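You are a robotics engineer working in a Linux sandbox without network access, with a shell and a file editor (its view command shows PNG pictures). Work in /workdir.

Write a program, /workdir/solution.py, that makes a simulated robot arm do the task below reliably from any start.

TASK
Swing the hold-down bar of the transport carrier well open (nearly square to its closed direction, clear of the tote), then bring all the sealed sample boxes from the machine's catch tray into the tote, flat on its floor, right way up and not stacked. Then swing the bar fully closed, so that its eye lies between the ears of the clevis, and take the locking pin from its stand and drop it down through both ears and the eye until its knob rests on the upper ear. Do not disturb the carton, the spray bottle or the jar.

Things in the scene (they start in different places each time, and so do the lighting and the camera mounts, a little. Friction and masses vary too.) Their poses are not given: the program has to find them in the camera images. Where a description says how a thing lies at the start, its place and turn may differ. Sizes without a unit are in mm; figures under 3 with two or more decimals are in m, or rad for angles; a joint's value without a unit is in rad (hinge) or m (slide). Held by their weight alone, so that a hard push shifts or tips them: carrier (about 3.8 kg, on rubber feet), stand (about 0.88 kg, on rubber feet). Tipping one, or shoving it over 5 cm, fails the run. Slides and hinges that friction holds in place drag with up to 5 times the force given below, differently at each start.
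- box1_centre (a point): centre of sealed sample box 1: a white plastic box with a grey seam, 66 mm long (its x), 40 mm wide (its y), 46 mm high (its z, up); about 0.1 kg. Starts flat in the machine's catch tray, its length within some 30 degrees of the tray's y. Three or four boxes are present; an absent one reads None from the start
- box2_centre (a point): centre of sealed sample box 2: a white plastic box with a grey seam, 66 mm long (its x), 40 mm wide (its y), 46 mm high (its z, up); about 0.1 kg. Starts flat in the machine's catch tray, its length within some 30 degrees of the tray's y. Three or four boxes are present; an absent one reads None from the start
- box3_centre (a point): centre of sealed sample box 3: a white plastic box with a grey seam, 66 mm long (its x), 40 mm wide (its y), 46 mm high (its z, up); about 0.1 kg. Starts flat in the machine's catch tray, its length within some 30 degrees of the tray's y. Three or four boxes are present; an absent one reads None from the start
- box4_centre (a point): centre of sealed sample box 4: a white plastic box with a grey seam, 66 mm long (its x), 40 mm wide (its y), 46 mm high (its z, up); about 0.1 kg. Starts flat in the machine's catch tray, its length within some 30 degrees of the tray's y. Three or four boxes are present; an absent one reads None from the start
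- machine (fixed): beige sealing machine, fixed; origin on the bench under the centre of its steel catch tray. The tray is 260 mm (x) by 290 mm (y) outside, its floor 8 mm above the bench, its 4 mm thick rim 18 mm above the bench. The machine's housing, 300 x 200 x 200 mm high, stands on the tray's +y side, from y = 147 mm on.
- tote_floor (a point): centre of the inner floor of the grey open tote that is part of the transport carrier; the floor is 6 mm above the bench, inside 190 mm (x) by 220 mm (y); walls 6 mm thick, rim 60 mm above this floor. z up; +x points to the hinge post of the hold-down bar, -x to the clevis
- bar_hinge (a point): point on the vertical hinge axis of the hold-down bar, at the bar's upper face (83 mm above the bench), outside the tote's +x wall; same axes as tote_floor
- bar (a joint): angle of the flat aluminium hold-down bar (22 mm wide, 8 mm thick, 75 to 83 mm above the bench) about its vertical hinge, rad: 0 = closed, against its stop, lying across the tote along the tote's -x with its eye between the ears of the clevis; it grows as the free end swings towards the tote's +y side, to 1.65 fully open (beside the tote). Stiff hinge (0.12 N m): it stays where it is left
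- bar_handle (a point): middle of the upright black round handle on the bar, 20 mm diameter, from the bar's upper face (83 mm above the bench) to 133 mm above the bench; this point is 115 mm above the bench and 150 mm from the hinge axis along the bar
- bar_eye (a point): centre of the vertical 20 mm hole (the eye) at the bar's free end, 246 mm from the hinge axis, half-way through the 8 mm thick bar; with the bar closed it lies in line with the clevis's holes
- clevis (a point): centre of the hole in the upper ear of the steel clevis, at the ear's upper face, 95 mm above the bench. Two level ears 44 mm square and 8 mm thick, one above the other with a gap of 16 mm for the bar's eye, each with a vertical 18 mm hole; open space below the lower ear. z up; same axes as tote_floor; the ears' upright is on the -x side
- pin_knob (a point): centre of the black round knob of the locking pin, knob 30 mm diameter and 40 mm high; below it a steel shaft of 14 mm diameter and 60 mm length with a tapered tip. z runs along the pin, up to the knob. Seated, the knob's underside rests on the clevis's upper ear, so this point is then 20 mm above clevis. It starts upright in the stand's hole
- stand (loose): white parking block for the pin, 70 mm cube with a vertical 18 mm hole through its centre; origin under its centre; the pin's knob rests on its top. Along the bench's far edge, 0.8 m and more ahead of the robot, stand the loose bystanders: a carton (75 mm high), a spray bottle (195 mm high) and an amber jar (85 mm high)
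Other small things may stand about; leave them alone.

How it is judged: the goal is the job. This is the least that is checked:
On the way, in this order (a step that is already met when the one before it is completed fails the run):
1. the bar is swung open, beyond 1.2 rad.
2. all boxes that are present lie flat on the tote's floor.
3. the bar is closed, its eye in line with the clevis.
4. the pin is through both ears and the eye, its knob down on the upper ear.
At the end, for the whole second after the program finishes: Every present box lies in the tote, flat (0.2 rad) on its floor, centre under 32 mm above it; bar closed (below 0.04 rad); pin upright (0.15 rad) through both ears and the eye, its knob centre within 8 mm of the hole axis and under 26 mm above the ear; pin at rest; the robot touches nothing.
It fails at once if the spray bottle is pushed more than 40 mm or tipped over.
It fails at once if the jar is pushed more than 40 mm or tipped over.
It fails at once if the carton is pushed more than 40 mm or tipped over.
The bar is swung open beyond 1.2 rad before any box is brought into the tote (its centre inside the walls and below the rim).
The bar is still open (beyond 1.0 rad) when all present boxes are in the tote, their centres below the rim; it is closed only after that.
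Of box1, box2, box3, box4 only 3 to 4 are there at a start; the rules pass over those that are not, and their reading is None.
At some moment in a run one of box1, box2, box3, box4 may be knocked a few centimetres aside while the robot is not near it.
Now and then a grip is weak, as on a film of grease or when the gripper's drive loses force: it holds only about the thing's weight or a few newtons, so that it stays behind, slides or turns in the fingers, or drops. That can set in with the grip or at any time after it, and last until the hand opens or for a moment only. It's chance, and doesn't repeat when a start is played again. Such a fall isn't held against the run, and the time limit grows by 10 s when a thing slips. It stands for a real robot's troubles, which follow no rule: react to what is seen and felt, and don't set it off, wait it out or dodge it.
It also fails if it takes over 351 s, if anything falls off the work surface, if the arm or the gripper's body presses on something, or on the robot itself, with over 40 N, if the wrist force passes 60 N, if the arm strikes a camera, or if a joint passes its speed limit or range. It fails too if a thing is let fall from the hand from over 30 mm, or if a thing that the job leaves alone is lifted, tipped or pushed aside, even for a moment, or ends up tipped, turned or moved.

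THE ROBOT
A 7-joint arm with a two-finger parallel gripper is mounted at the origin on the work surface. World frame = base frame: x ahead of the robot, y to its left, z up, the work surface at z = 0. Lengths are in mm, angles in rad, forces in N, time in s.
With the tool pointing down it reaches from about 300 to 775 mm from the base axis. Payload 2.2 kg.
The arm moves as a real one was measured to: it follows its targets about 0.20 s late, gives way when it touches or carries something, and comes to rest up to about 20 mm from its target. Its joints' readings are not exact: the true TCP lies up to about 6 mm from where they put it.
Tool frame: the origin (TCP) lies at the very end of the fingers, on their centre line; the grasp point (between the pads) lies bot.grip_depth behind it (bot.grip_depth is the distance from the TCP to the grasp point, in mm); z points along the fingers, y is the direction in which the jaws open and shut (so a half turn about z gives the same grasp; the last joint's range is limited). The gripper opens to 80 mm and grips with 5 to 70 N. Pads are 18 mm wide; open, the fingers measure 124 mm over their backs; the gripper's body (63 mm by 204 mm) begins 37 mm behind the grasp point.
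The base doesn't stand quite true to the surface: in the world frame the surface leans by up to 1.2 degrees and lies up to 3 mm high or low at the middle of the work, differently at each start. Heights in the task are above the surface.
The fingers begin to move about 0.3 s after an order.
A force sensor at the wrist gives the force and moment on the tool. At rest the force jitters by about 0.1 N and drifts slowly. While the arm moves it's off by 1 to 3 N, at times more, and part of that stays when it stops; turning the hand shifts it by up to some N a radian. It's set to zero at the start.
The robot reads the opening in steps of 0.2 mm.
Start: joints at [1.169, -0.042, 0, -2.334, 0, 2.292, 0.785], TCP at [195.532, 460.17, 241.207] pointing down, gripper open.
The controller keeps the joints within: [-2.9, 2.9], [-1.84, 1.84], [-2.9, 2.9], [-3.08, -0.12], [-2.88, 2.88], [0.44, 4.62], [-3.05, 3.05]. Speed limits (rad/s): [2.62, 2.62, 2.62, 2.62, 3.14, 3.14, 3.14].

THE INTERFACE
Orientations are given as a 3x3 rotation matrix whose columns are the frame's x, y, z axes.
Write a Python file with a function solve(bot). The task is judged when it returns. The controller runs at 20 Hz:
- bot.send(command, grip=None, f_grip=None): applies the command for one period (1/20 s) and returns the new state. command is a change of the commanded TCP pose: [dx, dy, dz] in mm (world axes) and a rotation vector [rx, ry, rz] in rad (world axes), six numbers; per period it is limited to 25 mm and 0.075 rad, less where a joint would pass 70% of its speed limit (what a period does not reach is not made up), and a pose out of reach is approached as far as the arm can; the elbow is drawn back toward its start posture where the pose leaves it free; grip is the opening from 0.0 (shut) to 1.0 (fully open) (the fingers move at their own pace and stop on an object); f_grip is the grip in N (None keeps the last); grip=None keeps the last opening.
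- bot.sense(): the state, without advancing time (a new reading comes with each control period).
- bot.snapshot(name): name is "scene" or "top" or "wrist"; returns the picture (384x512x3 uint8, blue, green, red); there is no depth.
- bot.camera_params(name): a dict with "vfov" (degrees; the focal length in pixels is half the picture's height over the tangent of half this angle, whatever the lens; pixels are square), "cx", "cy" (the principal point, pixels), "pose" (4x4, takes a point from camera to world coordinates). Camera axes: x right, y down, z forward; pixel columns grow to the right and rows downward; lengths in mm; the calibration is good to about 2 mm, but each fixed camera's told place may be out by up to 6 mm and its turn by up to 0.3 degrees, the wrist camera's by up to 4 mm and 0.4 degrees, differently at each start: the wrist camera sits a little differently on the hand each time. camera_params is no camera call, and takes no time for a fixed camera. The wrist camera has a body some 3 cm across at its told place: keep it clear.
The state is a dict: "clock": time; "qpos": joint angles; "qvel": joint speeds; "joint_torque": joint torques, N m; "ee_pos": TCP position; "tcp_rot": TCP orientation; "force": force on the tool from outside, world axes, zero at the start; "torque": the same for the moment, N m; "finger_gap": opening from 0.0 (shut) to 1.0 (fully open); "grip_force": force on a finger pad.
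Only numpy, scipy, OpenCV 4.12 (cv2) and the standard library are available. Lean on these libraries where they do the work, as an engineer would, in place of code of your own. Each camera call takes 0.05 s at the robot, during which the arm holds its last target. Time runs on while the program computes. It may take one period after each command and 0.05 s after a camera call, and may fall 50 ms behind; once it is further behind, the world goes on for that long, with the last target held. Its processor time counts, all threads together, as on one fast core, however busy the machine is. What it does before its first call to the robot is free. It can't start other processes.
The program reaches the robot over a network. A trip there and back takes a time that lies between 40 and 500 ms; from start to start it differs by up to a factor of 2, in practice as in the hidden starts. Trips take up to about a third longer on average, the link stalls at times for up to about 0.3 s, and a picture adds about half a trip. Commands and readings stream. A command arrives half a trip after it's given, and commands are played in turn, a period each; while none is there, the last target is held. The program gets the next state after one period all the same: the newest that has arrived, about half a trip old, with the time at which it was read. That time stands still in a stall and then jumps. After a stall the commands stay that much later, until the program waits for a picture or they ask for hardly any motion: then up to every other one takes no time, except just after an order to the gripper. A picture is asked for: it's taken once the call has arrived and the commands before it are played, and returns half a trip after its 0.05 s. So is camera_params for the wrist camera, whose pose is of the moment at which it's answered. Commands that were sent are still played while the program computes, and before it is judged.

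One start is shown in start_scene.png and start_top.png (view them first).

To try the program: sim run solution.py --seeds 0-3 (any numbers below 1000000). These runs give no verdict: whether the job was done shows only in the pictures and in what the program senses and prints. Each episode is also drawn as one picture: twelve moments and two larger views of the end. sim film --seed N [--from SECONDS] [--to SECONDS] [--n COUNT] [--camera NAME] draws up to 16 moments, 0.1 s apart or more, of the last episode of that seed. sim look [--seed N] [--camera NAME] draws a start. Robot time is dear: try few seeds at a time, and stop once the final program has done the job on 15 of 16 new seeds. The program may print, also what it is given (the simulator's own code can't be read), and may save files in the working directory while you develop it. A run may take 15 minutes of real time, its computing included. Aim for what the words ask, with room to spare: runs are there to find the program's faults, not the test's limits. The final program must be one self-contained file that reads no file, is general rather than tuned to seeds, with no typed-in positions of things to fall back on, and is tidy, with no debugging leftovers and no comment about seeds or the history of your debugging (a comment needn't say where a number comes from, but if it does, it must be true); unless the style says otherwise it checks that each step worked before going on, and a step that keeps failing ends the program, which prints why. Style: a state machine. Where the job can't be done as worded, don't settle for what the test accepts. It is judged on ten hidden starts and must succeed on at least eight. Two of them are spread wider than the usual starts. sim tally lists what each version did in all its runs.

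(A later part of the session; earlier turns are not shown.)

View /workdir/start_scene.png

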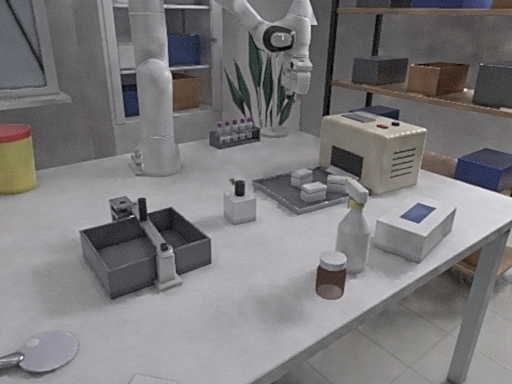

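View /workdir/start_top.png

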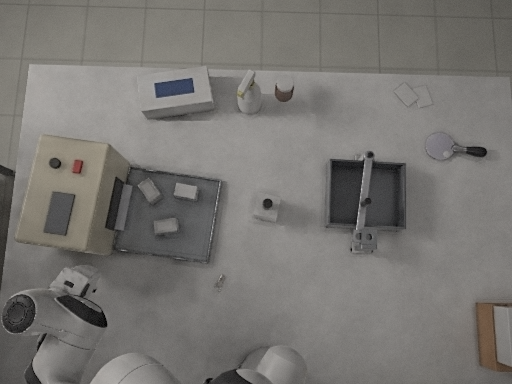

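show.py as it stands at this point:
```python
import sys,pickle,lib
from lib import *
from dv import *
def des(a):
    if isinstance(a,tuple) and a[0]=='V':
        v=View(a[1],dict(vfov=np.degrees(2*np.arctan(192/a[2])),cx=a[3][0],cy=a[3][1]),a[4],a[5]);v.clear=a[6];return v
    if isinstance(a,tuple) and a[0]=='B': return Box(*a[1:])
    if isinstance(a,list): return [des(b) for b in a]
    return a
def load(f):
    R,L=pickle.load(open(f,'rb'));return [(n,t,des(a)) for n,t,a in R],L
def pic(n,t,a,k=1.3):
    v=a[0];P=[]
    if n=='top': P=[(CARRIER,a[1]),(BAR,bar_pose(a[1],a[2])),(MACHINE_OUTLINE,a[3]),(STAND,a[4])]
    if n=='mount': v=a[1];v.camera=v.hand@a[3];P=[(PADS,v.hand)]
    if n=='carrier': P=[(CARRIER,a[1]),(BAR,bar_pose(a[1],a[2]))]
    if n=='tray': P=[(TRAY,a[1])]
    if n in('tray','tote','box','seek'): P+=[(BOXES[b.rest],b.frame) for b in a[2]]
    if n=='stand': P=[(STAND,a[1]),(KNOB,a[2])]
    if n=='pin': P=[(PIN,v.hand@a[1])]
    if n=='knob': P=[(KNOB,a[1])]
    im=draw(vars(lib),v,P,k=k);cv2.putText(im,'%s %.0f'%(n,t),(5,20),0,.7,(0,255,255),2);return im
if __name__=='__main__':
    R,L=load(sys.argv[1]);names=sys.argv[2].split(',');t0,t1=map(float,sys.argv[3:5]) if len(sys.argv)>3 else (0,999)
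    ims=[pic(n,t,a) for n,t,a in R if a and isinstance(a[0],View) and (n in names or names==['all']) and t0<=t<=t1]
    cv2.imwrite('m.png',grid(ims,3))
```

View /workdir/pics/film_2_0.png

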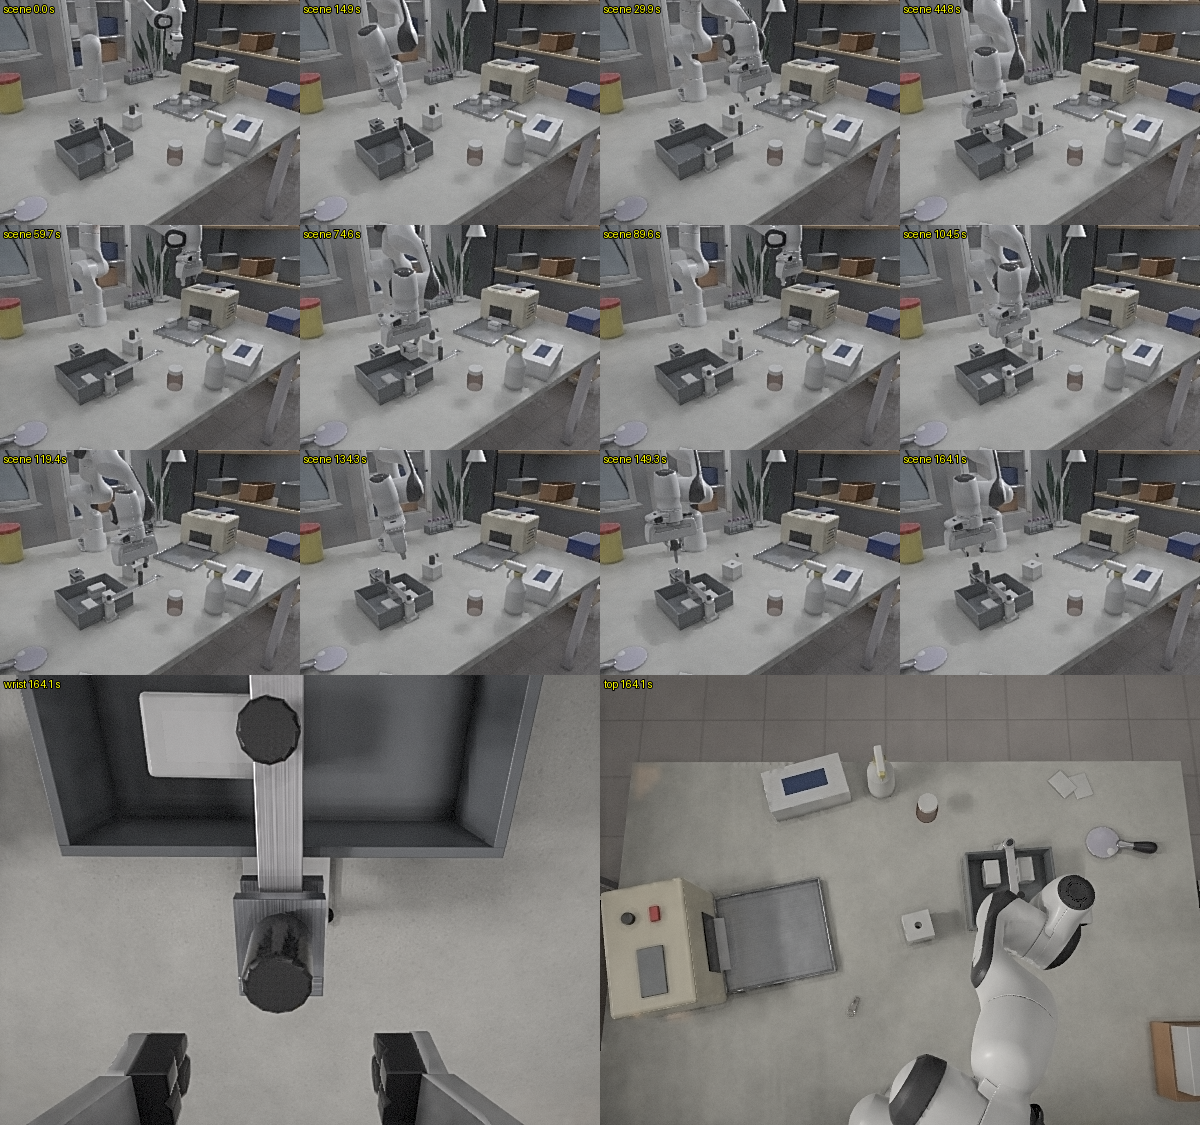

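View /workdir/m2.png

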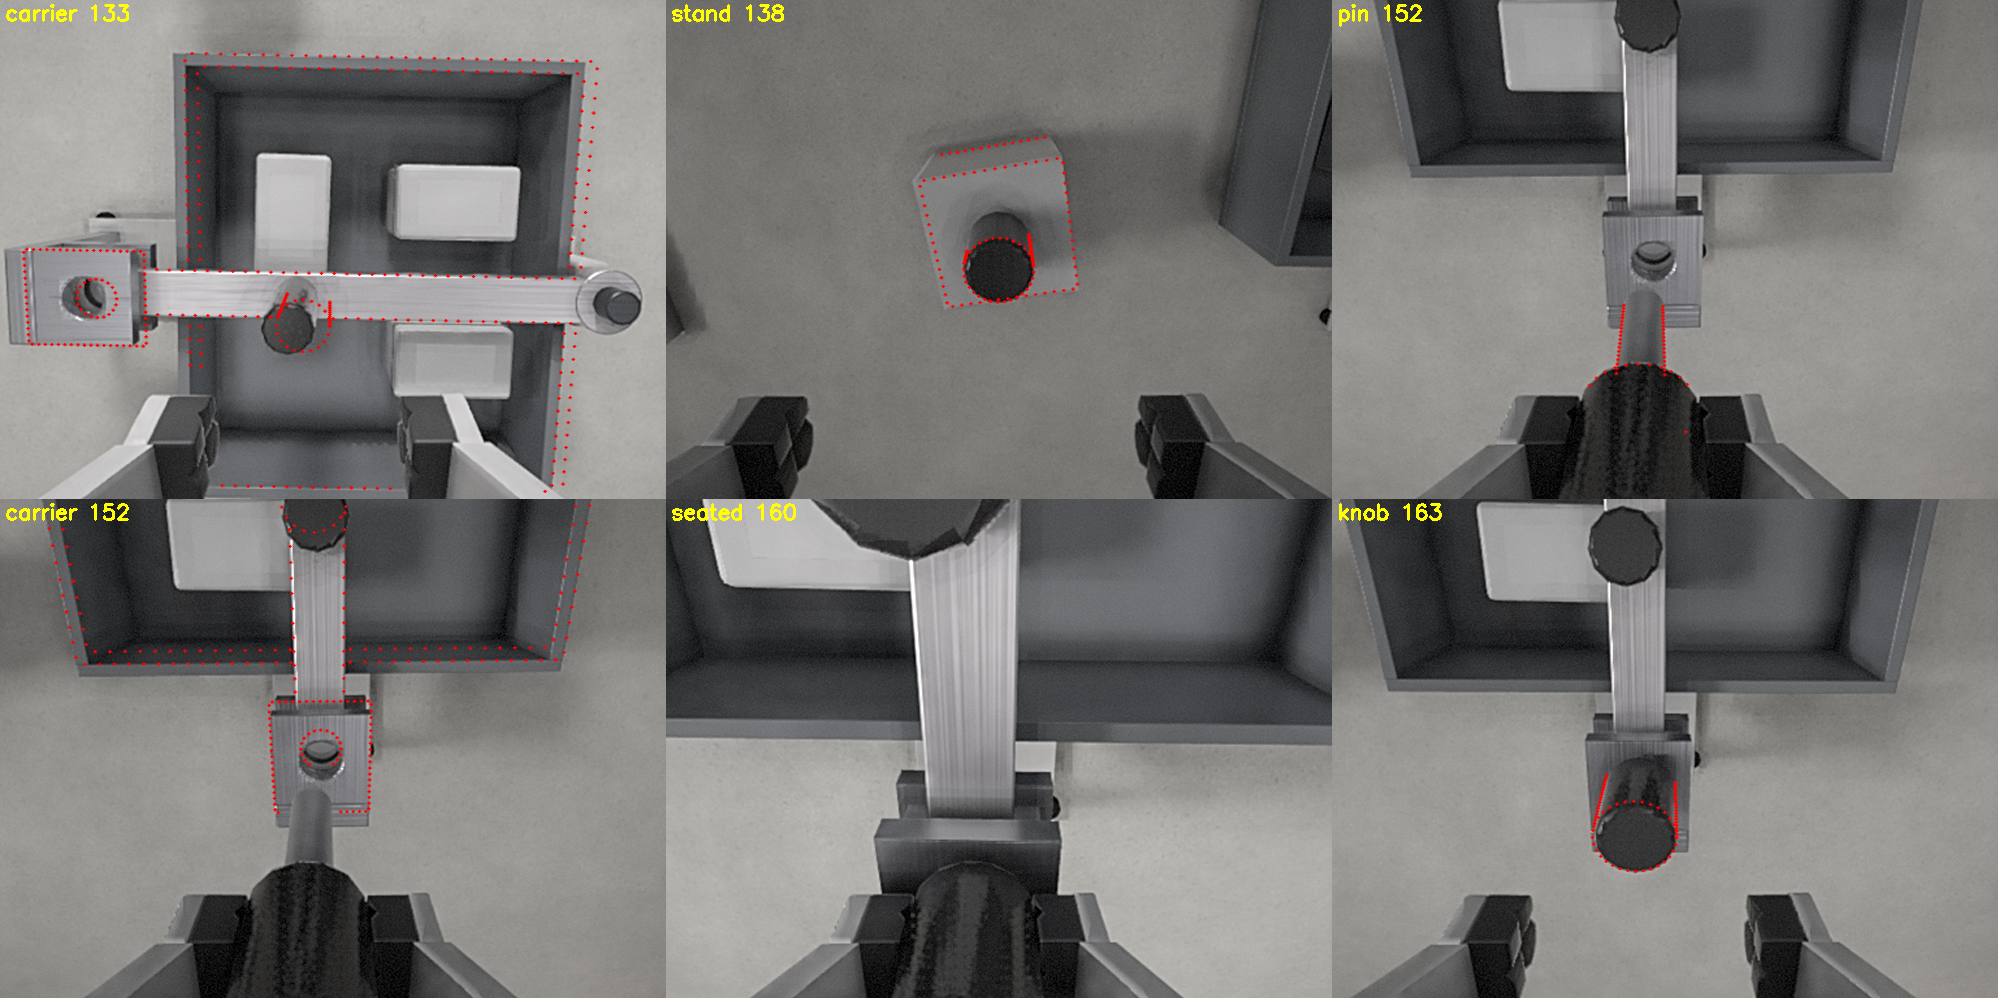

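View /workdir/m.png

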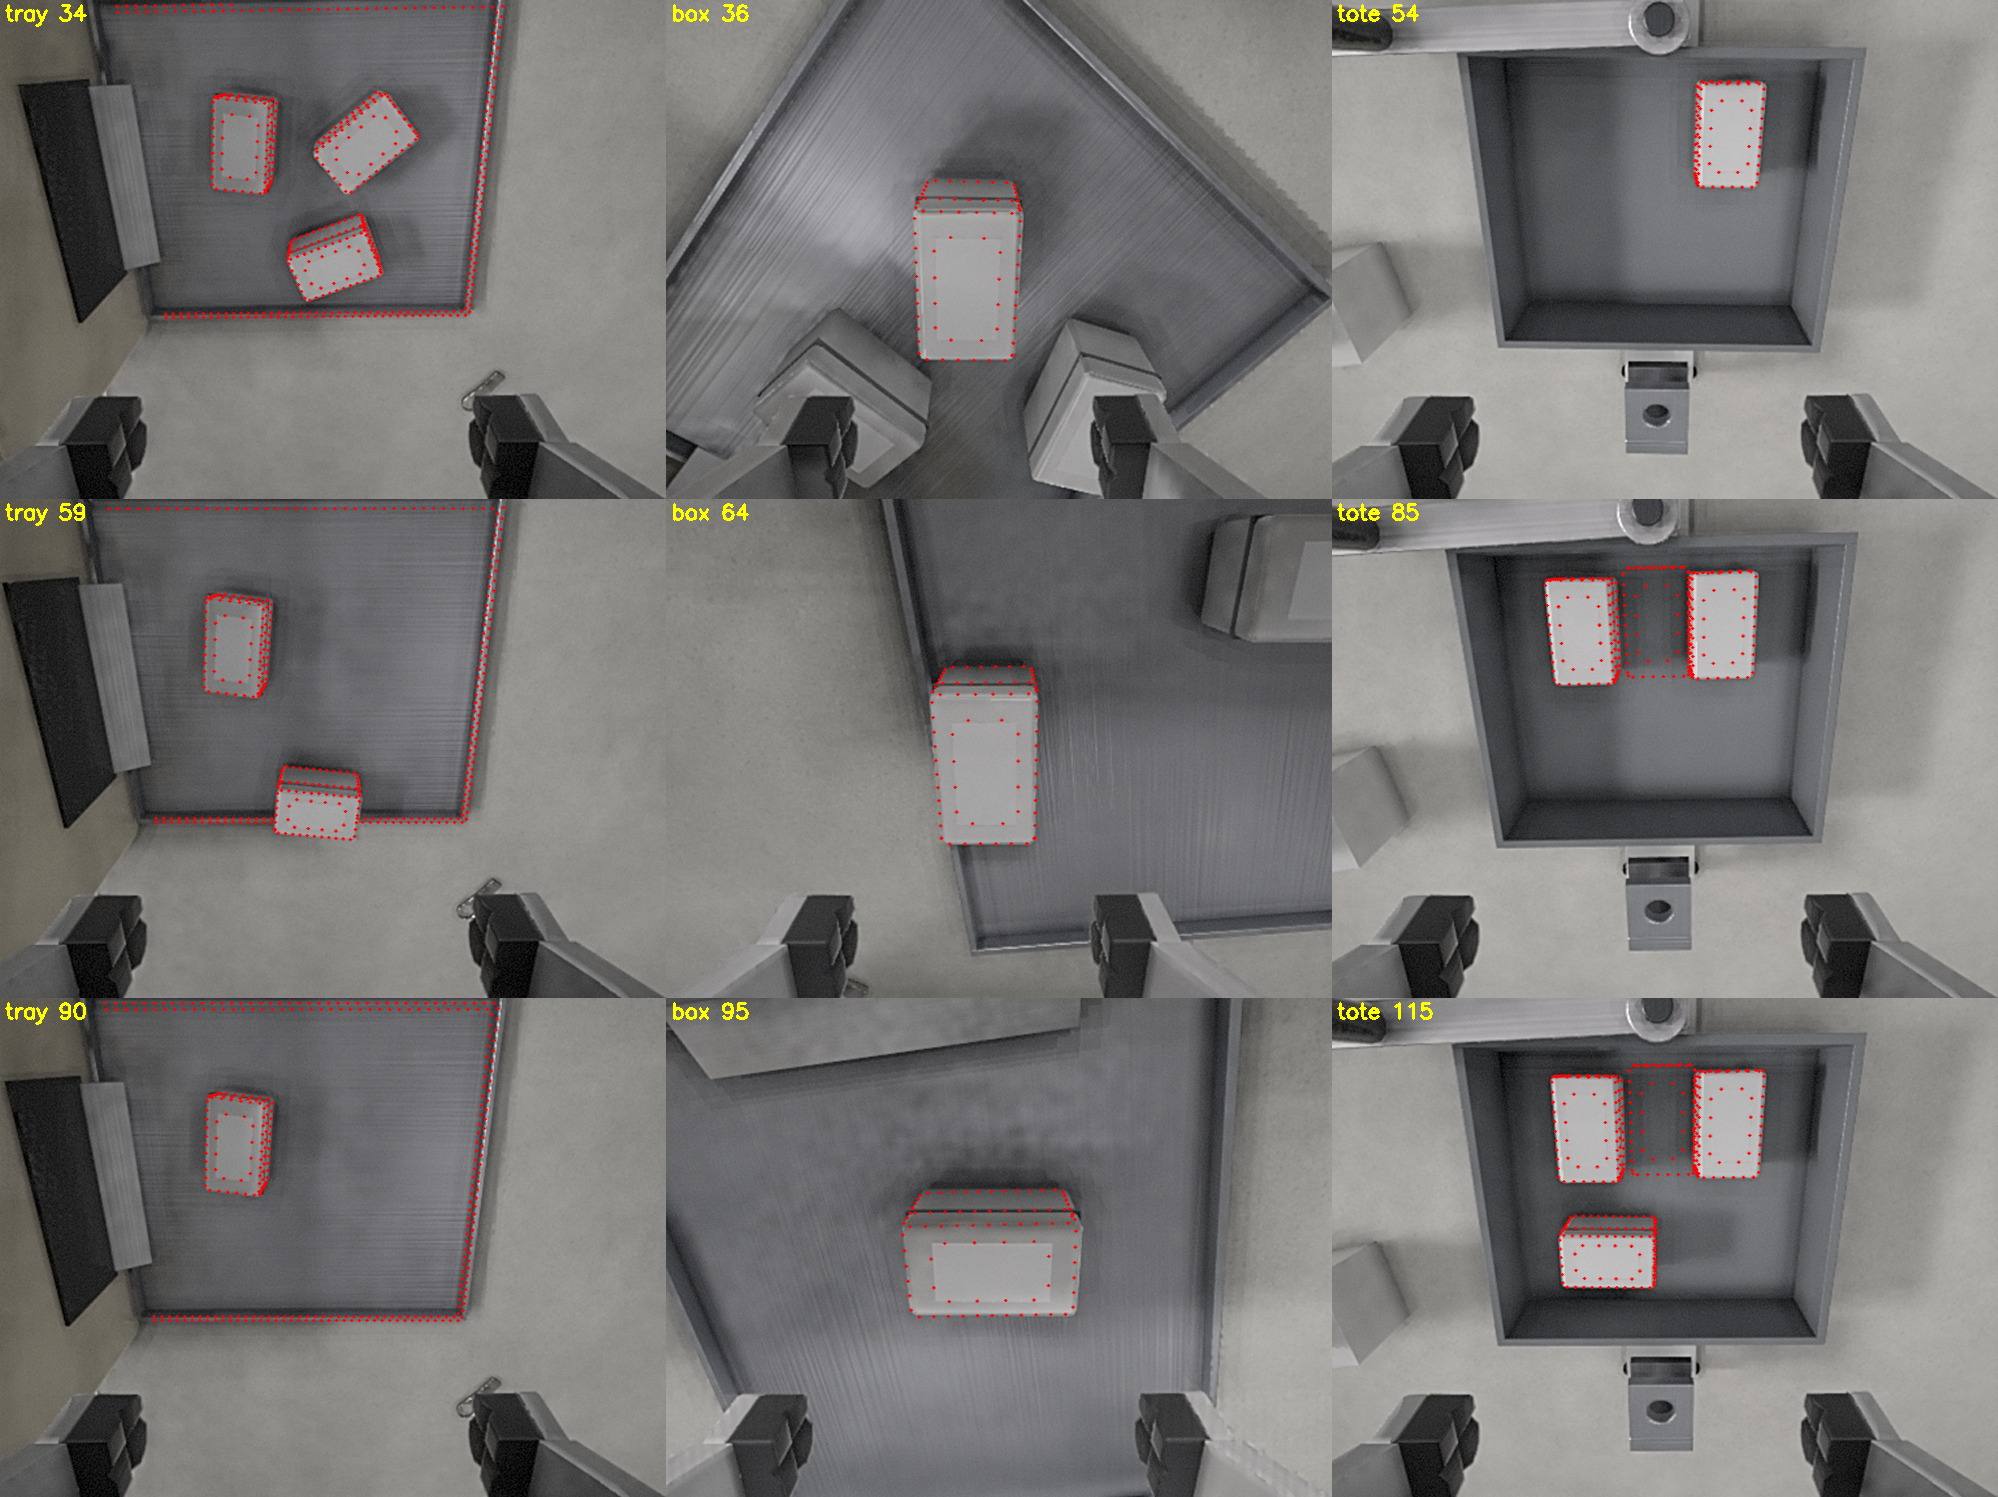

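```bash
cd /workdir; cat > t4.py <<'E'
from show import *
R,L=load('data/run_16149228.pkl')
for n,t,a in R:
    if n=='carrier':
        C,b,s=fit_carrier(a[0],a[1],a[2],8);print(t,a[1][:3,3],round(match(a[0],CARRIER,a[1]),2),C[:3,3],C[:3,2],round(b,3),round(s,2),round(match(a[0],CARRIER,C),2))
def zs(v,shape,T,reach=8):
    print(T[:3,3]);print('  ',[(int(z),round(float(search(v,shape,T@pose((0,0,z)),span(reach,.5),span(reach,.5),span(.02,.01),.6)[0][0]),2)) for z in span(12,2)])
for n,t,a in R:
    if n=='stand': print(n);zs(a[0],STAND,a[1]);zs(a[0],KNOB,a[2])
    if n=='tray': print(n);zs(a[0],TRAY,a[1])
    if n=='box': print(n);zs(a[0],BOXES[0],a[2][0].frame)
    if n=='knob': print(n);zs(a[0],KNOB,a[1])
z=lambda im,k:cv2.resize(cv2.convertScaleAbs(im,alpha=1.5),None,fx=k,fy=k,interpolation=cv2.INTER_CUBIC)
g=lambda nm:[a[0].image for n,t,a in R if n==nm][0]
cv2.imwrite('m.png',np.vstack([np.hstack([z(g('pin')[144:384,170:330],4),z(g('stand')[60:300,175:335],4),z(g('knob')[90:330,160:320],4)]),np.hstack([z(g('tray')[0:120,300:420],4),z(g('tray')[160:280,280:400],4),z(g('tray')[160:280,60:180],4),z(g('box')[120:240,170:290],4)])]))
np.set_printoptions(precision=1)
for r in L[::4]:
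    if 19<r[0]<28 or 121<r[0]<132 or 154<r[0]<160: print(r[0].round(1),r[1:4],'F',r[15:18],'g',r[18:20],'e',r[27:30],'trim',r[6:9])
E
python3 t4.py
```

View /workdir/m.png

```text
11.75 [ 560.575 -278.46     1.541] 0.8 [ 560.568 -278.48     1.534] [0.002 0.006 1.   ] 0.374 0.79 0.8
15.4583 [ 561.398 -275.355    1.213] 0.8 [ 561.456 -275.129    1.119] [-0. -0.  1.] 0.375 0.68 0.8
29.0583 [ 565.73  -273.959    3.616] 0.57 [ 563.228 -269.732   -4.183] [-0.005 -0.002  1.   ] 1.54 0.45 0.66
54.1 [ 561.99  -276.234    0.91 ] 0.81 [ 562.011 -276.238    0.938] [-0.002  0.002  1.   ] 1.535 0.87 0.81
84.8583 [ 562.177 -276.036    0.998] 0.82 [ 562.187 -276.038    1.01 ] [-0.003  0.003  1.   ] 1.536 0.92 0.82
114.7333 [ 562.196 -276.062    0.999] 0.81 [ 562.193 -276.059    1.   ] [-0.002  0.002  1.   ] 1.534 0.94 0.81
116.925 [ 565.801 -273.932    2.953] 0.63 [ 566.019 -274.113   -2.512] [-0.018 -0.014  1.   ] 1.543 0.68 0.68
133.275 [ 566.558 -276.25     0.295] 0.52 [ 560.075 -276.964    0.865] [0.009 0.009 1.   ] 0.002 0.73 0.73
151.8333 [ 568.153 -273.211    0.761] 0.57 [ 562.014 -273.184    1.08 ] [ 0.003 -0.005  1.   ] 0.002 0.86 0.74
tray
[441.487 356.391  -7.452]
   [(-12, 0.73), (-10, 0.72), (-8, 0.74), (-6, 0.74), (-4, 0.76), (-2, 0.77), (0, 0.76), (2, 0.75), (4, 0.71), (6, 0.69), (8, 0.69), (10, 0.65), (12, 0.61)]
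box
[479.943 323.209  35.361]
   [(-12, 0.52), (-10, 0.54), (-8, 0.55), (-6, 0.56), (-4, 0.61), (-2, 0.65), (0, 0.66), (2, 0.62), (4, 0.59), (6, 0.51), (8, 0.49), (10, 0.47), (12, 0.45)]
tray
[441.574 356.625  -6.453]
   [(-12, 0.64), (-10, 0.64), (-8, 0.64), (-6, 0.65), (-4, 0.68), (-2, 0.68), (0, 0.69), (2, 0.69), (4, 0.66), (6, 0.66), (8, 0.65), (10, 0.62), (12, 0.61)]
box
[346.147 326.824  35.847]
   [(-12, 0.53), (-10, 0.56), (-8, 0.6), (-6, 0.66), (-4, 0.71), (-2, 0.74), (0, 0.76), (2, 0.71), (4, 0.63), (6, 0.59), (8, 0.57), (10, 0.51), (12, 0.51)]
tray
[439.977 359.77   -8.249]
   [(-12, 0.75), (-10, 0.76), (-8, 0.76), (-6, 0.76), (-4, 0.8), (-2, 0.81), (0, 0.81), (2, 0.79), (4, 0.77), (6, 0.74), (8, 0.74), (10, 0.7), (12, 0.68)]
box
[462.727 405.415  34.154]
   [(-12, 0.55), (-10, 0.57), (-8, 0.61), (-6, 0.61), (-4, 0.62), (-2, 0.64), (0, 0.66), (2, 0.72), (4, 0.74), (6, 0.65), (8, 0.6), (10, 0.56), (12, 0.57)]
stand
[457.917 -26.2    -4.907]
   [(-12, 0.53), (-10, 0.54), (-8, 0.54), (-6, 0.54), (-4, 0.58), (-2, 0.64), (0, 0.66), (2, 0.67), (4, 0.71), (6, 0.73), (8, 0.73), (10, 0.68), (12, 0.6)]
[457.108 -25.192  85.093]
   [(-12, 0.76), (-10, 0.8), (-8, 0.82), (-6, 0.86), (-4, 0.87), (-2, 0.87), (0, 0.88), (2, 0.86), (4, 0.83), (6, 0.79), (8, 0.71), (10, 0.65), (12, 0.56)]
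knob
[ 429.216 -285.059  112.79 ]
   [(-12, 0.67), (-10, 0.78), (-8, 0.8), (-6, 0.75), (-4, 0.73), (-2, 0.71), (0, 0.71), (2, 0.65), (4, 0.6), (6, 0.59), (8, 0.61), (10, 0.63), (12, 0.61)]
19.0 [ 528.8 -225.3  125.6] F [-0.1 -0.2 -0.1] g [49.9  0. ] e [ -0.8   1.3 -21.4] trim [ 0.4 -5.   0. ]
19.2 [ 528.8 -225.3  115.3] F [-0.3  0.1  0.5] g [49.9  0. ] e [  0.5   0.9 -25. ] trim [ 0.3 -4.6  0. ]
19.4 [ 528.8 -225.3  113.1] F [-0.2 -0.  -0.3] g [49.9  0. ] e [  1.6   0.3 -14.9] trim [ 0.6 -4.3  0. ]
19.6 [ 528.8 -225.3  113.1] F [ 0.2  0.5 -0.6] g [49.9  0. ] e [ 2.1 -0.1 -3.7] trim [ 1.2 -4.3  0. ]
19.8 [ 528.8 -225.3  113.1] F [ 0.2  0.1 -0.1] g [49.9  0. ] e [ 2.4 -0.6  0.1] trim [ 1.9 -4.4  0. ]
20.0 [ 528.8 -225.3  113.1] F [0.  0.1 0.2] g [49.9  0. ] e [ 2.2 -0.8 -0. ] trim [ 2.5 -4.6  0. ]
20.2 [ 528.8 -225.3  113.1] F [-0.2  0.1  0.3] g [49.9  0. ] e [ 2.1 -1.  -0.2] trim [ 2.5 -4.6  0. ]
20.4 [ 528.8 -225.3  113.1] F [-0.2  0.3  0.3] g [49.9  0. ] e [ 2.  -1.1 -0.3] trim [ 2.5 -4.6  0. ]
20.6 [ 528.8 -225.3  113.1] F [ 0.2  0.1 -0. ] g [49.9  0. ] e [ 1.9 -1.2 -0.4] trim [ 2.5 -4.6  0. ]
20.8 [ 528.8 -225.3  113.1] F [0.2 0.1 0.1] g [49.9  0. ] e [ 1.9 -1.3 -0.5] trim [ 2.5 -4.6  0. ]
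21.0 [ 528.8 -225.3  113.1] F [-0.1  0.1  0.2] g [49.9  0. ] e [ 1.9 -1.2 -0.5] trim [ 2.5 -4.6  0. ]
21.2 [ 528.8 -225.3  113.1] F [-0.  0.  0.] g [36.1  0. ] e [ 1.9 -1.2 -0.6] trim [ 2.5 -4.6  0. ]
21.4 [ 528.8 -225.3  113.1] F [-4.5  1.7  3.9] g [18.9 40. ] e [-0.9 -0.3 -0.5] trim [ 2.5 -4.6  0. ]
21.6 [ 528.8 -225.3  113.1] F [-2.7  1.6  2.4] g [18.9 40. ] e [-0.9 -0.2 -0.6] trim [ 2.5 -4.6  0. ]
21.8 [ 529.2 -223.9  113.1] F [-1.7  1.1  1. ] g [18.9 40. ] e [-0.5  1.2 -0.6] trim [ 2.5 -4.6  0. ]
22.0 [ 532.7 -213.7  113. ] F [-0.9  0.7  0.5] g [18.9 40. ] e [ 3.  11.3 -0.7] trim [ 2.5 -4.6  0. ]
22.2 [ 538.2 -200.9  113. ] F [-3.1  0.4  3.4] g [18.9 40. ] e [ 8.4 23.6 -0.7] trim [ 2.5 -4.6  0. ]
22.4 [ 544.8 -188.6  112.9] F [-5.7  1.7  5.2] g [18.9 40.1] e [12.8 28.6 -0.8] trim [ 2.5 -4.6  0. ]
22.6 [ 552.6 -177.   112.9] F [-6.9  1.5  5.8] g [18.9 40.2] e [15.9 28.5 -1. ] trim [ 2.5 -4.6  0. ]
22.8 [ 561.5 -166.1  112.8] F [-6.   1.7  5.2] g [18.9 40.1] e [18.  26.  -1.3] trim [ 2.5 -4.6  0. ]
23.0 [ 571.3 -156.1  112.8] F [-5.7  1.9  4.5] g [18.9 40.1] e [19.8 23.4 -1.6] trim [ 2.5 -4.6  0. ]
23.2 [ 581.9 -147.1  112.7] F [-2.1  0.2  0.8] g [18.9 40. ] e [21.9 21.3 -1.9] trim [ 2.5 -4.6  0. ]
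23.4 [ 593.4 -139.1  112.7] F [ 0.4 -1.   0.5] g [18.9 40. ] e [23.8 18.8 -2.2] trim [ 2.5 -4.6  0. ]
23.6 [ 605.6 -132.3  112.6] F [ 1.8 -1.7 -0.4] g [18.9 40.1] e [26.6 17.2 -2.4] trim [ 2.5 -4.6  0. ]
23.8 [ 618.4 -126.5  112.6] F [ 2.2 -1.4 -0.2] g [18.9 40. ] e [28.1 14.3 -2.6] trim [ 2.5 -4.6  0. ]
24.0 [ 631.6 -122.   112.6] F [ 0.9 -1.3  0.3] g [18.9 40. ] e [29.6 11.5 -2.8] trim [ 2.5 -4.6  0. ]
24.2 [ 645.2 -118.8  112.5] F [ 1.3 -1.1  0.4] g [18.9 40. ] e [31.   8.6 -3. ] trim [ 2.5 -4.6  0. ]
24.4 [ 655.4 -117.1  112.5] F [ 0.9 -0.8  0.5] g [18.9 40. ] e [28.5  5.3 -3.1] trim [ 2.5 -4.6  0. ]
24.6 [ 656.7 -116.9  112.5] F [ 1.7 -0.5  1.1] g [18.9 40.1] e [16.6  1.6 -3.2] trim [ 2.5 -4.6  0. ]
24.8 [ 656.7 -116.9  112.5] F [-0.  -0.2  1.7] g [18.9 40.1] e [ 6.  -0.5 -3.2] trim [ 2.5 -4.6  0. ]
25.0 [ 656.7 -116.9  112.5] F [-0.   1.   1.9] g [18.9 40.1] e [ 2.8 -0.9 -3.3] trim [ 2.5 -4.6  0. ]
25.2 [ 656.7 -116.9  112.5] F [0.6 1.1 1.7] g [18.9 40.2] e [ 2.7 -0.9 -3.3] trim [ 2.5 -4.6  0. ]
25.4 [ 656.7 -116.9  112.5] F [0.5 0.6 1.4] g [18.9 40.3] e [ 2.6 -1.  -3.3] trim [ 2.5 -4.6  0. ]
25.6 [ 656.7 -116.9  112.5] F [0.8 0.  1.5] g [18.9 40.3] e [ 2.5 -1.  -3.3] trim [ 2.5 -4.6  0. ]
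25.8 [ 656.7 -116.9  112.5] F [0.6 0.2 1.8] g [18.9 40.3] e [ 2.3 -1.  -3.3] trim [ 2.5 -4.6  0. ]
26.0 [ 656.7 -116.9  112.5] F [0.5 0.1 1.9] g [18.9 40.3] e [ 2.2 -1.1 -3.3] trim [ 2.5 -4.6  0. ]
26.2 [ 656.7 -116.9  112.5] F [0.3 0.3 1.9] g [18.9 40.3] e [ 2.2 -1.1 -3.3] trim [ 2.5 -4.6  0. ]
26.4 [ 656.7 -116.9  112.5] F [0.3 0.2 2. ] g [18.9 40.3] e [ 2.1 -1.1 -3.3] trim [ 2.5 -4.6  0. ]
26.6 [ 656.7 -116.9  112.5] F [-0.3  0.2  0.8] g [20.2  0. ] e [ 2.1 -1.1 -3.3] trim [ 2.5 -4.6  0. ]
26.8 [ 656.7 -116.9  112.5] F [-0.7 -0.2 -0.1] g [38.7  0. ] e [ 3.5  0.8 -0. ] trim [ 2.5 -4.6  0. ]
26.9 [ 656.7 -116.9  112.7] F [-0.6  0.  -0.3] g [44.2  0. ] e [3.9 1.2 1.1] trim [ 2.3 -4.1  0. ]
27.2 [ 656.1 -117.   122.4] F [-0.8  0.1 -0.2] g [45.  0.] e [ 3.3  0.8 11. ] trim [ 1.9 -3.4  0. ]
27.4 [ 654.7 -117.2  145.5] F [-0.6  0.1  0.1] g [45.  0.] e [ 1.9  0.6 34.1] trim [ 1.5 -2.7  0. ]
27.6 [ 653.3 -117.4  169.4] F [-0.8  0.2 -0.1] g [45.  0.] e [ 0.3 -0.2 57.9] trim [ 1.2 -2.2  0. ]
27.8 [ 652.  -117.5  191.1] F [-0.1  0.4 -0.4] g [45.  0.] e [-4.1 -0.1 72.4] trim [ 1.  -1.8  0. ]
121.2 [ 654.9 -116.5  115.3] F [ 0.3 -0.2  0.1] g [49.9  0. ] e [ 0.9 -0.1  1.4] trim [ 7.6 -2.5  0. ]
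121.4 [ 654.9 -116.5  115.3] F [ 0.2 -0.2  0.1] g [49.9  0. ] e [ 0.9 -0.1  1.4] trim [ 7.6 -2.5  0. ]
121.6 [ 654.9 -116.5  115.3] F [ 0.  -0.2  0. ] g [41.6  0. ] e [ 0.9 -0.1  1.4] trim [ 7.6 -2.5  0. ]
121.8 [ 654.9 -116.5  115.3] F [ 0.1 -0.3  0.1] g [22.  0.] e [ 0.9 -0.1  1.4] trim [ 7.6 -2.5  0. ]
122.0 [ 654.9 -116.5  115.3] F [-1.3  0.3  1. ] g [18.9 40. ] e [ 0.7 -0.7  1.4] trim [ 7.6 -2.5  0. ]
122.2 [ 654.4 -116.6  115.3] F [-1.3 -0.1  1. ] g [18.9 40. ] e [ 0.2 -0.8  1.4] trim [ 7.6 -2.5  0. ]
122.4 [ 646.3 -118.2  115.3] F [-1.1 -0.1  1.2] g [18.9 40. ] e [-8.  -2.4  1.4] trim [ 7.6 -2.5  0. ]
122.6 [ 632.8 -121.7  115.2] F [-0.4  0.5  0.7] g [18.9 40. ] e [-21.4  -5.8   1.3] trim [ 7.6 -2.5  0. ]
122.8 [ 619.6 -126.4  115.2] F [-3.5  2.7  5.2] g [18.9 40. ] e [-32.  -10.    1.5] trim [ 7.6 -2.5  0. ]
123.0 [ 607.  -132.4  115.1] F [-5.   4.2  5.2] g [18.9 40.1] e [-32.7 -13.4   1.5] trim [ 7.6 -2.5  0. ]
123.2 [ 594.9 -139.5  115.1] F [-4.9  4.2  5.3] g [18.9 40.2] e [-31.1 -16.4   1.6] trim [ 7.6 -2.5  0. ]
123.4 [ 583.6 -147.7  115. ] F [-6.4  5.6  6.5] g [18.9 40.1] e [-29.3 -19.2   1.7] trim [ 7.6 -2.5  0. ]
123.6 [ 573.1 -156.9  115. ] F [-6.5  4.6  6.1] g [18.9 40.1] e [-26.7 -21.5   1.8] trim [ 7.6 -2.5  0. ]
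123.8 [ 563.5 -167.   114.9] F [-6.8  4.9  6.2] g [18.9 40.1] e [-23.7 -23.4   2. ] trim [ 7.6 -2.5  0. ]
124.0 [ 554.8 -178.   114.9] F [-6.2  5.   5.9] g [18.9 40.2] e [-20.6 -24.9   2.2] trim [ 7.6 -2.5  0. ]
124.2 [ 547.3 -189.8  114.9] F [-8.   5.5  6.2] g [18.9 40.2] e [-16.8 -25.5   2.4] trim [ 7.6 -2.5  0. ]
124.4 [ 540.9 -202.2  114.9] F [-6.4  4.2  5.3] g [18.9 40.1] e [-13.7 -26.4   2.6] trim [ 7.6 -2.5  0. ]
124.6 [ 535.6 -215.2  114.8] F [-3.3  1.7  1.6] g [18.9 40. ] e [-10.3 -26.7   2.7] trim [ 7.6 -2.5  0. ]
124.8 [ 531.6 -228.6  114.8] F [-0.9  0.8 -1.8] g [18.9 40. ] e [ -7.7 -27.9   2.8] trim [ 7.6 -2.5  0. ]
125.0 [ 528.8 -242.3  114.8] F [-1.2  1.3 -2.3] g [18.9 40. ] e [ -5.3 -29.6   3. ] trim [ 7.6 -2.5  0. ]
125.2 [ 527.4 -256.2  114.8] F [-1.7  0.  -1.5] g [18.9 40. ] e [ -2.5 -30.5   3.2] trim [ 7.6 -2.5  0. ]
125.4 [ 527.1 -269.3  114.8] F [-2.4  0.4 -2.7] g [18.9 40. ] e [  0.5 -30.    3.4] trim [ 7.6 -2.5  0. ]
125.6 [ 527.2 -273.9  114.8] F [-2.1  0.7 -1.9] g [18.9 40. ] e [  2.6 -20.7   3.5] trim [ 7.6 -2.5  0. ]
125.8 [ 527.2 -274.   114.8] F [-3.4  0.9 -0.9] g [18.9 40. ] e [ 3.2 -8.8  3.7] trim [ 7.6 -2.5  0. ]
126.0 [ 527.2 -274.   114.8] F [-3.6  0.4 -0.9] g [18.9 40. ] e [ 3.2 -4.2  3.7] trim [ 7.6 -2.5  0. ]
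126.2 [ 527.2 -274.   114.8] F [-3.4  0.3 -0.3] g [18.9 40. ] e [ 3.2 -3.1  3.7] trim [ 7.6 -2.5  0. ]
126.4 [ 527.2 -274.   114.8] F [-4.2  0.6  0.1] g [18.9 40. ] e [ 3.2 -2.3  3.8] trim [ 7.6 -2.5  0. ]
126.6 [ 527.2 -274.   114.8] F [-4.2  0.9  1.1] g [18.9 40. ] e [ 3.2 -1.6  3.8] trim [ 7.6 -2.5  0. ]
126.8 [ 527.2 -274.   114.8] F [-4.5  1.   1.5] g [18.9 40. ] e [ 3.2 -0.9  3.8] trim [ 7.6 -2.5  0. ]
127.0 [ 527.2 -274.   114.8] F [-4.9  0.8  2. ] g [18.9 40. ] e [ 3.2 -0.3  3.8] trim [ 7.6 -2.5  0. ]
127.2 [ 527.2 -274.   114.8] F [-5.1  1.   2.8] g [18.9 40. ] e [3.2 0.  3.8] trim [ 7.6 -2.5  0. ]
127.4 [ 527.3 -274.5  114.8] F [-5.6  1.1  3.3] g [18.9 40. ] e [ 3.2 -0.2  3.8] trim [ 7.6 -2.5  0. ]
127.6 [ 527.4 -276.5  114.8] F [-5.8  1.   3.6] g [18.9 40. ] e [ 3.4 -2.   3.8] trim [ 7.6 -2.5  0. ]
127.8 [ 527.6 -278.7  114.8] F [-4.3  0.9  1.4] g [18.9 40. ] e [ 3.6 -3.6  3.8] trim [ 7.6 -2.5  0. ]
128.0 [ 527.9 -280.9  114.8] F [-2.9  0.7 -1. ] g [18.9 40. ] e [ 3.7 -4.8  3.7] trim [ 7.6 -2.5  0. ]
128.2 [ 528.1 -283.2  114.8] F [-3.   0.6 -1. ] g [18.9 40. ] e [ 3.9 -5.2  3.8] trim [ 7.6 -2.5  0. ]
128.4 [ 528.4 -285.4  114.8] F [-2.7  0.3 -0.7] g [18.9 40. ] e [ 4.  -5.2  3.8] trim [ 7.6 -2.5  0. ]
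128.6 [ 528.7 -287.6  114.8] F [-3.3  1.3 -0.8] g [18.9 40. ] e [ 4.2 -5.9  3.8] trim [ 7.6 -2.5  0. ]
128.8 [ 529.1 -289.8  114.8] F [-3.6  2.4 -0.7] g [18.9 40. ] e [ 4.5 -8.   3.8] trim [ 7.6 -2.5  0. ]
129.0 [ 529.5 -292.   114.8] F [-4.1  3.7 -0.5] g [18.9 40.1] e [  5.  -10.2   3.8] trim [ 7.6 -2.5  0. ]
129.2 [ 530.  -294.2  114.8] F [-4.9  4.9 -0.6] g [18.9 40.1] e [  5.4 -12.3   3.9] trim [ 7.6 -2.5  0. ]
129.4 [ 530.4 -296.4  114.8] F [-5.5  5.4 -0.7] g [18.9 39.7] e [  5.8 -14.3   3.9] trim [ 7.6 -2.5  0. ]
129.6 [ 530.9 -298.5  114.8] F [-6.2  5.4 -1. ] g [18.9 39.7] e [  6.1 -16.3   3.9] trim [ 7.6 -2.5  0. ]
129.8 [ 531.2 -300.3  114.8] F [-6.2  7.4  0.1] g [18.9 39.4] e [  6.4 -17.9   4. ] trim [ 7.6 -2.5  0. ]
130.0 [ 531.3 -300.7  114.8] F [-6.5  8.  -0.1] g [18.9 39.5] e [  6.4 -18.    4. ] trim [ 7.6 -2.5  0. ]
130.2 [ 531.3 -300.7  114.8] F [-6.9  8.6  0.2] g [18.9 39.7] e [  6.3 -17.9   4.1] trim [ 7.6 -2.5  0. ]
130.4 [ 531.3 -300.7  114.8] F [-6.7  8.6  0.4] g [18.9 39.6] e [  6.3 -17.8   4.1] trim [ 7.6 -2.5  0. ]
130.6 [ 531.3 -300.7  114.8] F [-6.8  8.7  0.5] g [18.9 39.5] e [  6.3 -17.8   4.1] trim [ 7.6 -2.5  0. ]
130.8 [ 531.3 -300.7  114.8] F [-7.1  8.8  0.5] g [18.9 39.5] e [  6.3 -17.8   4.1] trim [ 7.6 -2.5  0. ]
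131.0 [ 531.3 -300.7  114.8] F [-7.1  8.9  1. ] g [18.9 39.5] e [  6.3 -17.8   4.1] trim [ 7.6 -2.5  0. ]
131.2 [ 531.3 -300.7  114.8] F [-0.1 -0.3  0.5] g [32.2  0. ] e [ 1.3 -8.6  0.4] trim [ 7.6 -2.5  0. ]
131.4 [ 531.3 -300.7  114.8] F [-0.3  0.   0.6] g [44.6  0. ] e [-1.6 -2.6 -1.5] trim [ 7.2 -2.4  0. ]
131.6 [ 531.1 -299.3  120.2] F [-0.2  0.4  0.2] g [45.  0.] e [-2.4 -1.6  4.9] trim [ 5.9 -1.9  0. ]
131.8 [ 530.2 -294.3  141. ] F [-0.2  0.5  0. ] g [45.  0.] e [-3.2  3.3 26. ] trim [ 4.8 -1.6  0. ]
132.0 [ 529.2 -288.6  164.3] F [ 0.4 -0.2 -0.1] g [45.  0.] e [-5.5  9.4 47. ] trim [ 3.9 -1.3  0. ]
154.2 [ 439.  -285.   171.4] F [-0.1  0.3 -0.9] g [29.1 40. ] e [ 2.1 -6.4  4.4] trim [ 1.1 -0.4 -0.5]
154.4 [ 439.  -285.   171.4] F [ 0.2  0.  -1.3] g [29.1 40. ] e [ 2.1 -6.4  4.4] trim [ 2.1 -7.4 -0.4]
154.6 [ 439.  -285.   171.4] F [ 0.   0.2 -1.1] g [29.1 40. ] e [ 2.1 -6.4  4.4] trim [ 2.1 -7.4 -0.4]
154.8 [ 439.  -285.   171.4] F [-0.2 -0.2 -0.9] g [29.1 40. ] e [ 1.9 -1.7  3.5] trim [ 2.1 -7.4 -0.4]
155.0 [ 439.  -285.   171.4] F [-0.   0.1 -1.3] g [29.1 40. ] e [1.7 0.7 3.7] trim [ 2.1 -7.4 -0.4]
155.2 [ 439.  -285.   170.9] F [-0.1  0.2 -1.2] g [29.1 40. ] e [1.2 0.2 3.4] trim [ 2.1 -7.4 -0.4]
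155.4 [ 439. -285.  167.] F [-0.1  0.2 -1.1] g [29.1 40. ] e [ 1.1  0.1 -0.4] trim [ 2.1 -7.4 -0.4]
155.6 [ 439. -285.  162.] F [ 0.4  0.4 -0.9] g [29.1 40. ] e [ 1.4  0.1 -4.8] trim [ 2.1 -7.4 -0.4]
155.8 [ 439. -285.  157.] F [-0.1  0.3 -1. ] g [29.1 40. ] e [ 2.4 -0.4 -6.3] trim [ 2.1 -7.4 -0.4]
156.0 [ 439. -285.  152.] F [ 0.2  0.3 -0.9] g [29.1 40. ] e [ 3.7 -1.1 -6.8] trim [ 2.1 -7.4 -0.4]
156.2 [ 439.  -285.   146.9] F [-0.5  0.1 -1.1] g [29.1 40. ] e [ 4.5 -1.4 -7.3] trim [ 2.1 -7.4 -0.4]
156.4 [ 439.  -285.   141.9] F [-1.3 -0.6 -0.4] g [29.1 40. ] e [ 5.3 -0.2 -8.2] trim [ 2.1 -7.4 -0.4]
156.6 [ 439.  -285.   136.9] F [-1.1 -0.4 -0.3] g [29.1 40. ] e [ 5.8  0.3 -8.5] trim [ 2.1 -7.4 -0.4]
156.8 [ 439.  -285.   131.9] F [-1.4 -0.2 -0.5] g [29.1 40. ] e [ 5.9  0.3 -7.8] trim [ 2.1 -7.4 -0.4]
157.0 [ 439.  -285.   126.8] F [-2.1  0.1 -0.3] g [29.1 40. ] e [ 6.1  0.6 -7.9] trim [ 2.1 -7.4 -0.4]
157.2 [ 439.  -285.   121.8] F [-2.3  0.2 -0.3] g [29.1 40. ] e [ 6.4  0.6 -8. ] trim [ 2.1 -7.4 -0.4]
157.4 [ 439.  -285.   116.8] F [-2.8  0.9 -0.3] g [29.1 40. ] e [ 6.7  0.5 -8.3] trim [ 2.1 -7.4 -0.4]
157.6 [ 439.  -285.   111.8] F [-3.   0.9  0.1] g [29.1 40. ] e [ 7.   0.4 -8.4] trim [ 2.1 -7.4 -0.4]
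157.8 [ 439.  -285.   106.7] F [-4.4  1.   0.5] g [29.1 40. ] e [ 7.4  0.3 -8.5] trim [ 2.1 -7.4 -0.4]
158.0 [ 439.  -285.   101.7] F [-4.2  1.3  0.5] g [29.1 40. ] e [ 7.8  0.2 -8.6] trim [ 2.1 -7.4 -0.4]
158.2 [ 439.  -285.    97.9] F [-4.8  1.5  0.7] g [29.1 40. ] e [ 8.2  0.  -7.4] trim [ 2.1 -7.4 -0.4]
158.4 [ 439.  -285.    97.4] F [-4.7  1.7  1.2] g [29.1 40. ] e [ 8.7 -0.2 -3. ] trim [ 2.1 -7.4 -0.4]
158.6 [ 439.  -285.    97.4] F [-7.2  3.4  6.5] g [29.1 40. ] e [ 8.7 -0.2 -2.6] trim [ 2.1 -7.4 -0.4]
158.8 [ 439.  -285.    99.5] F [-6.9  3.1  6.9] g [29.1 40. ] e [ 8.7 -0.2 -0.6] trim [ 2.1 -7.4 -0.4]
159.0 [ 439.  -285.    99.5] F [-6.8  3.4  6.7] g [29.1 40. ] e [ 8.7 -0.2 -0.6] trim [ 2.1 -7.4 -0.4]
159.2 [ 439.  -285.    99.5] F [-7.1  3.   6.6] g [29.1 40. ] e [ 8.7 -0.2 -0.6] trim [ 2.1 -7.4 -0.4]
159.4 [ 439.  -285.    99.5] F [-7.   3.3  6.6] g [29.1 40. ] e [ 8.7 -0.2 -0.6] trim [ 2.1 -7.4 -0.4]
159.9 [ 439.  -285.    99.5] F [-7.   3.1  6.6] g [29.1 40. ] e [ 8.7 -0.2 -0.6] trim [ 2.1 -7.4 -0.4]
```

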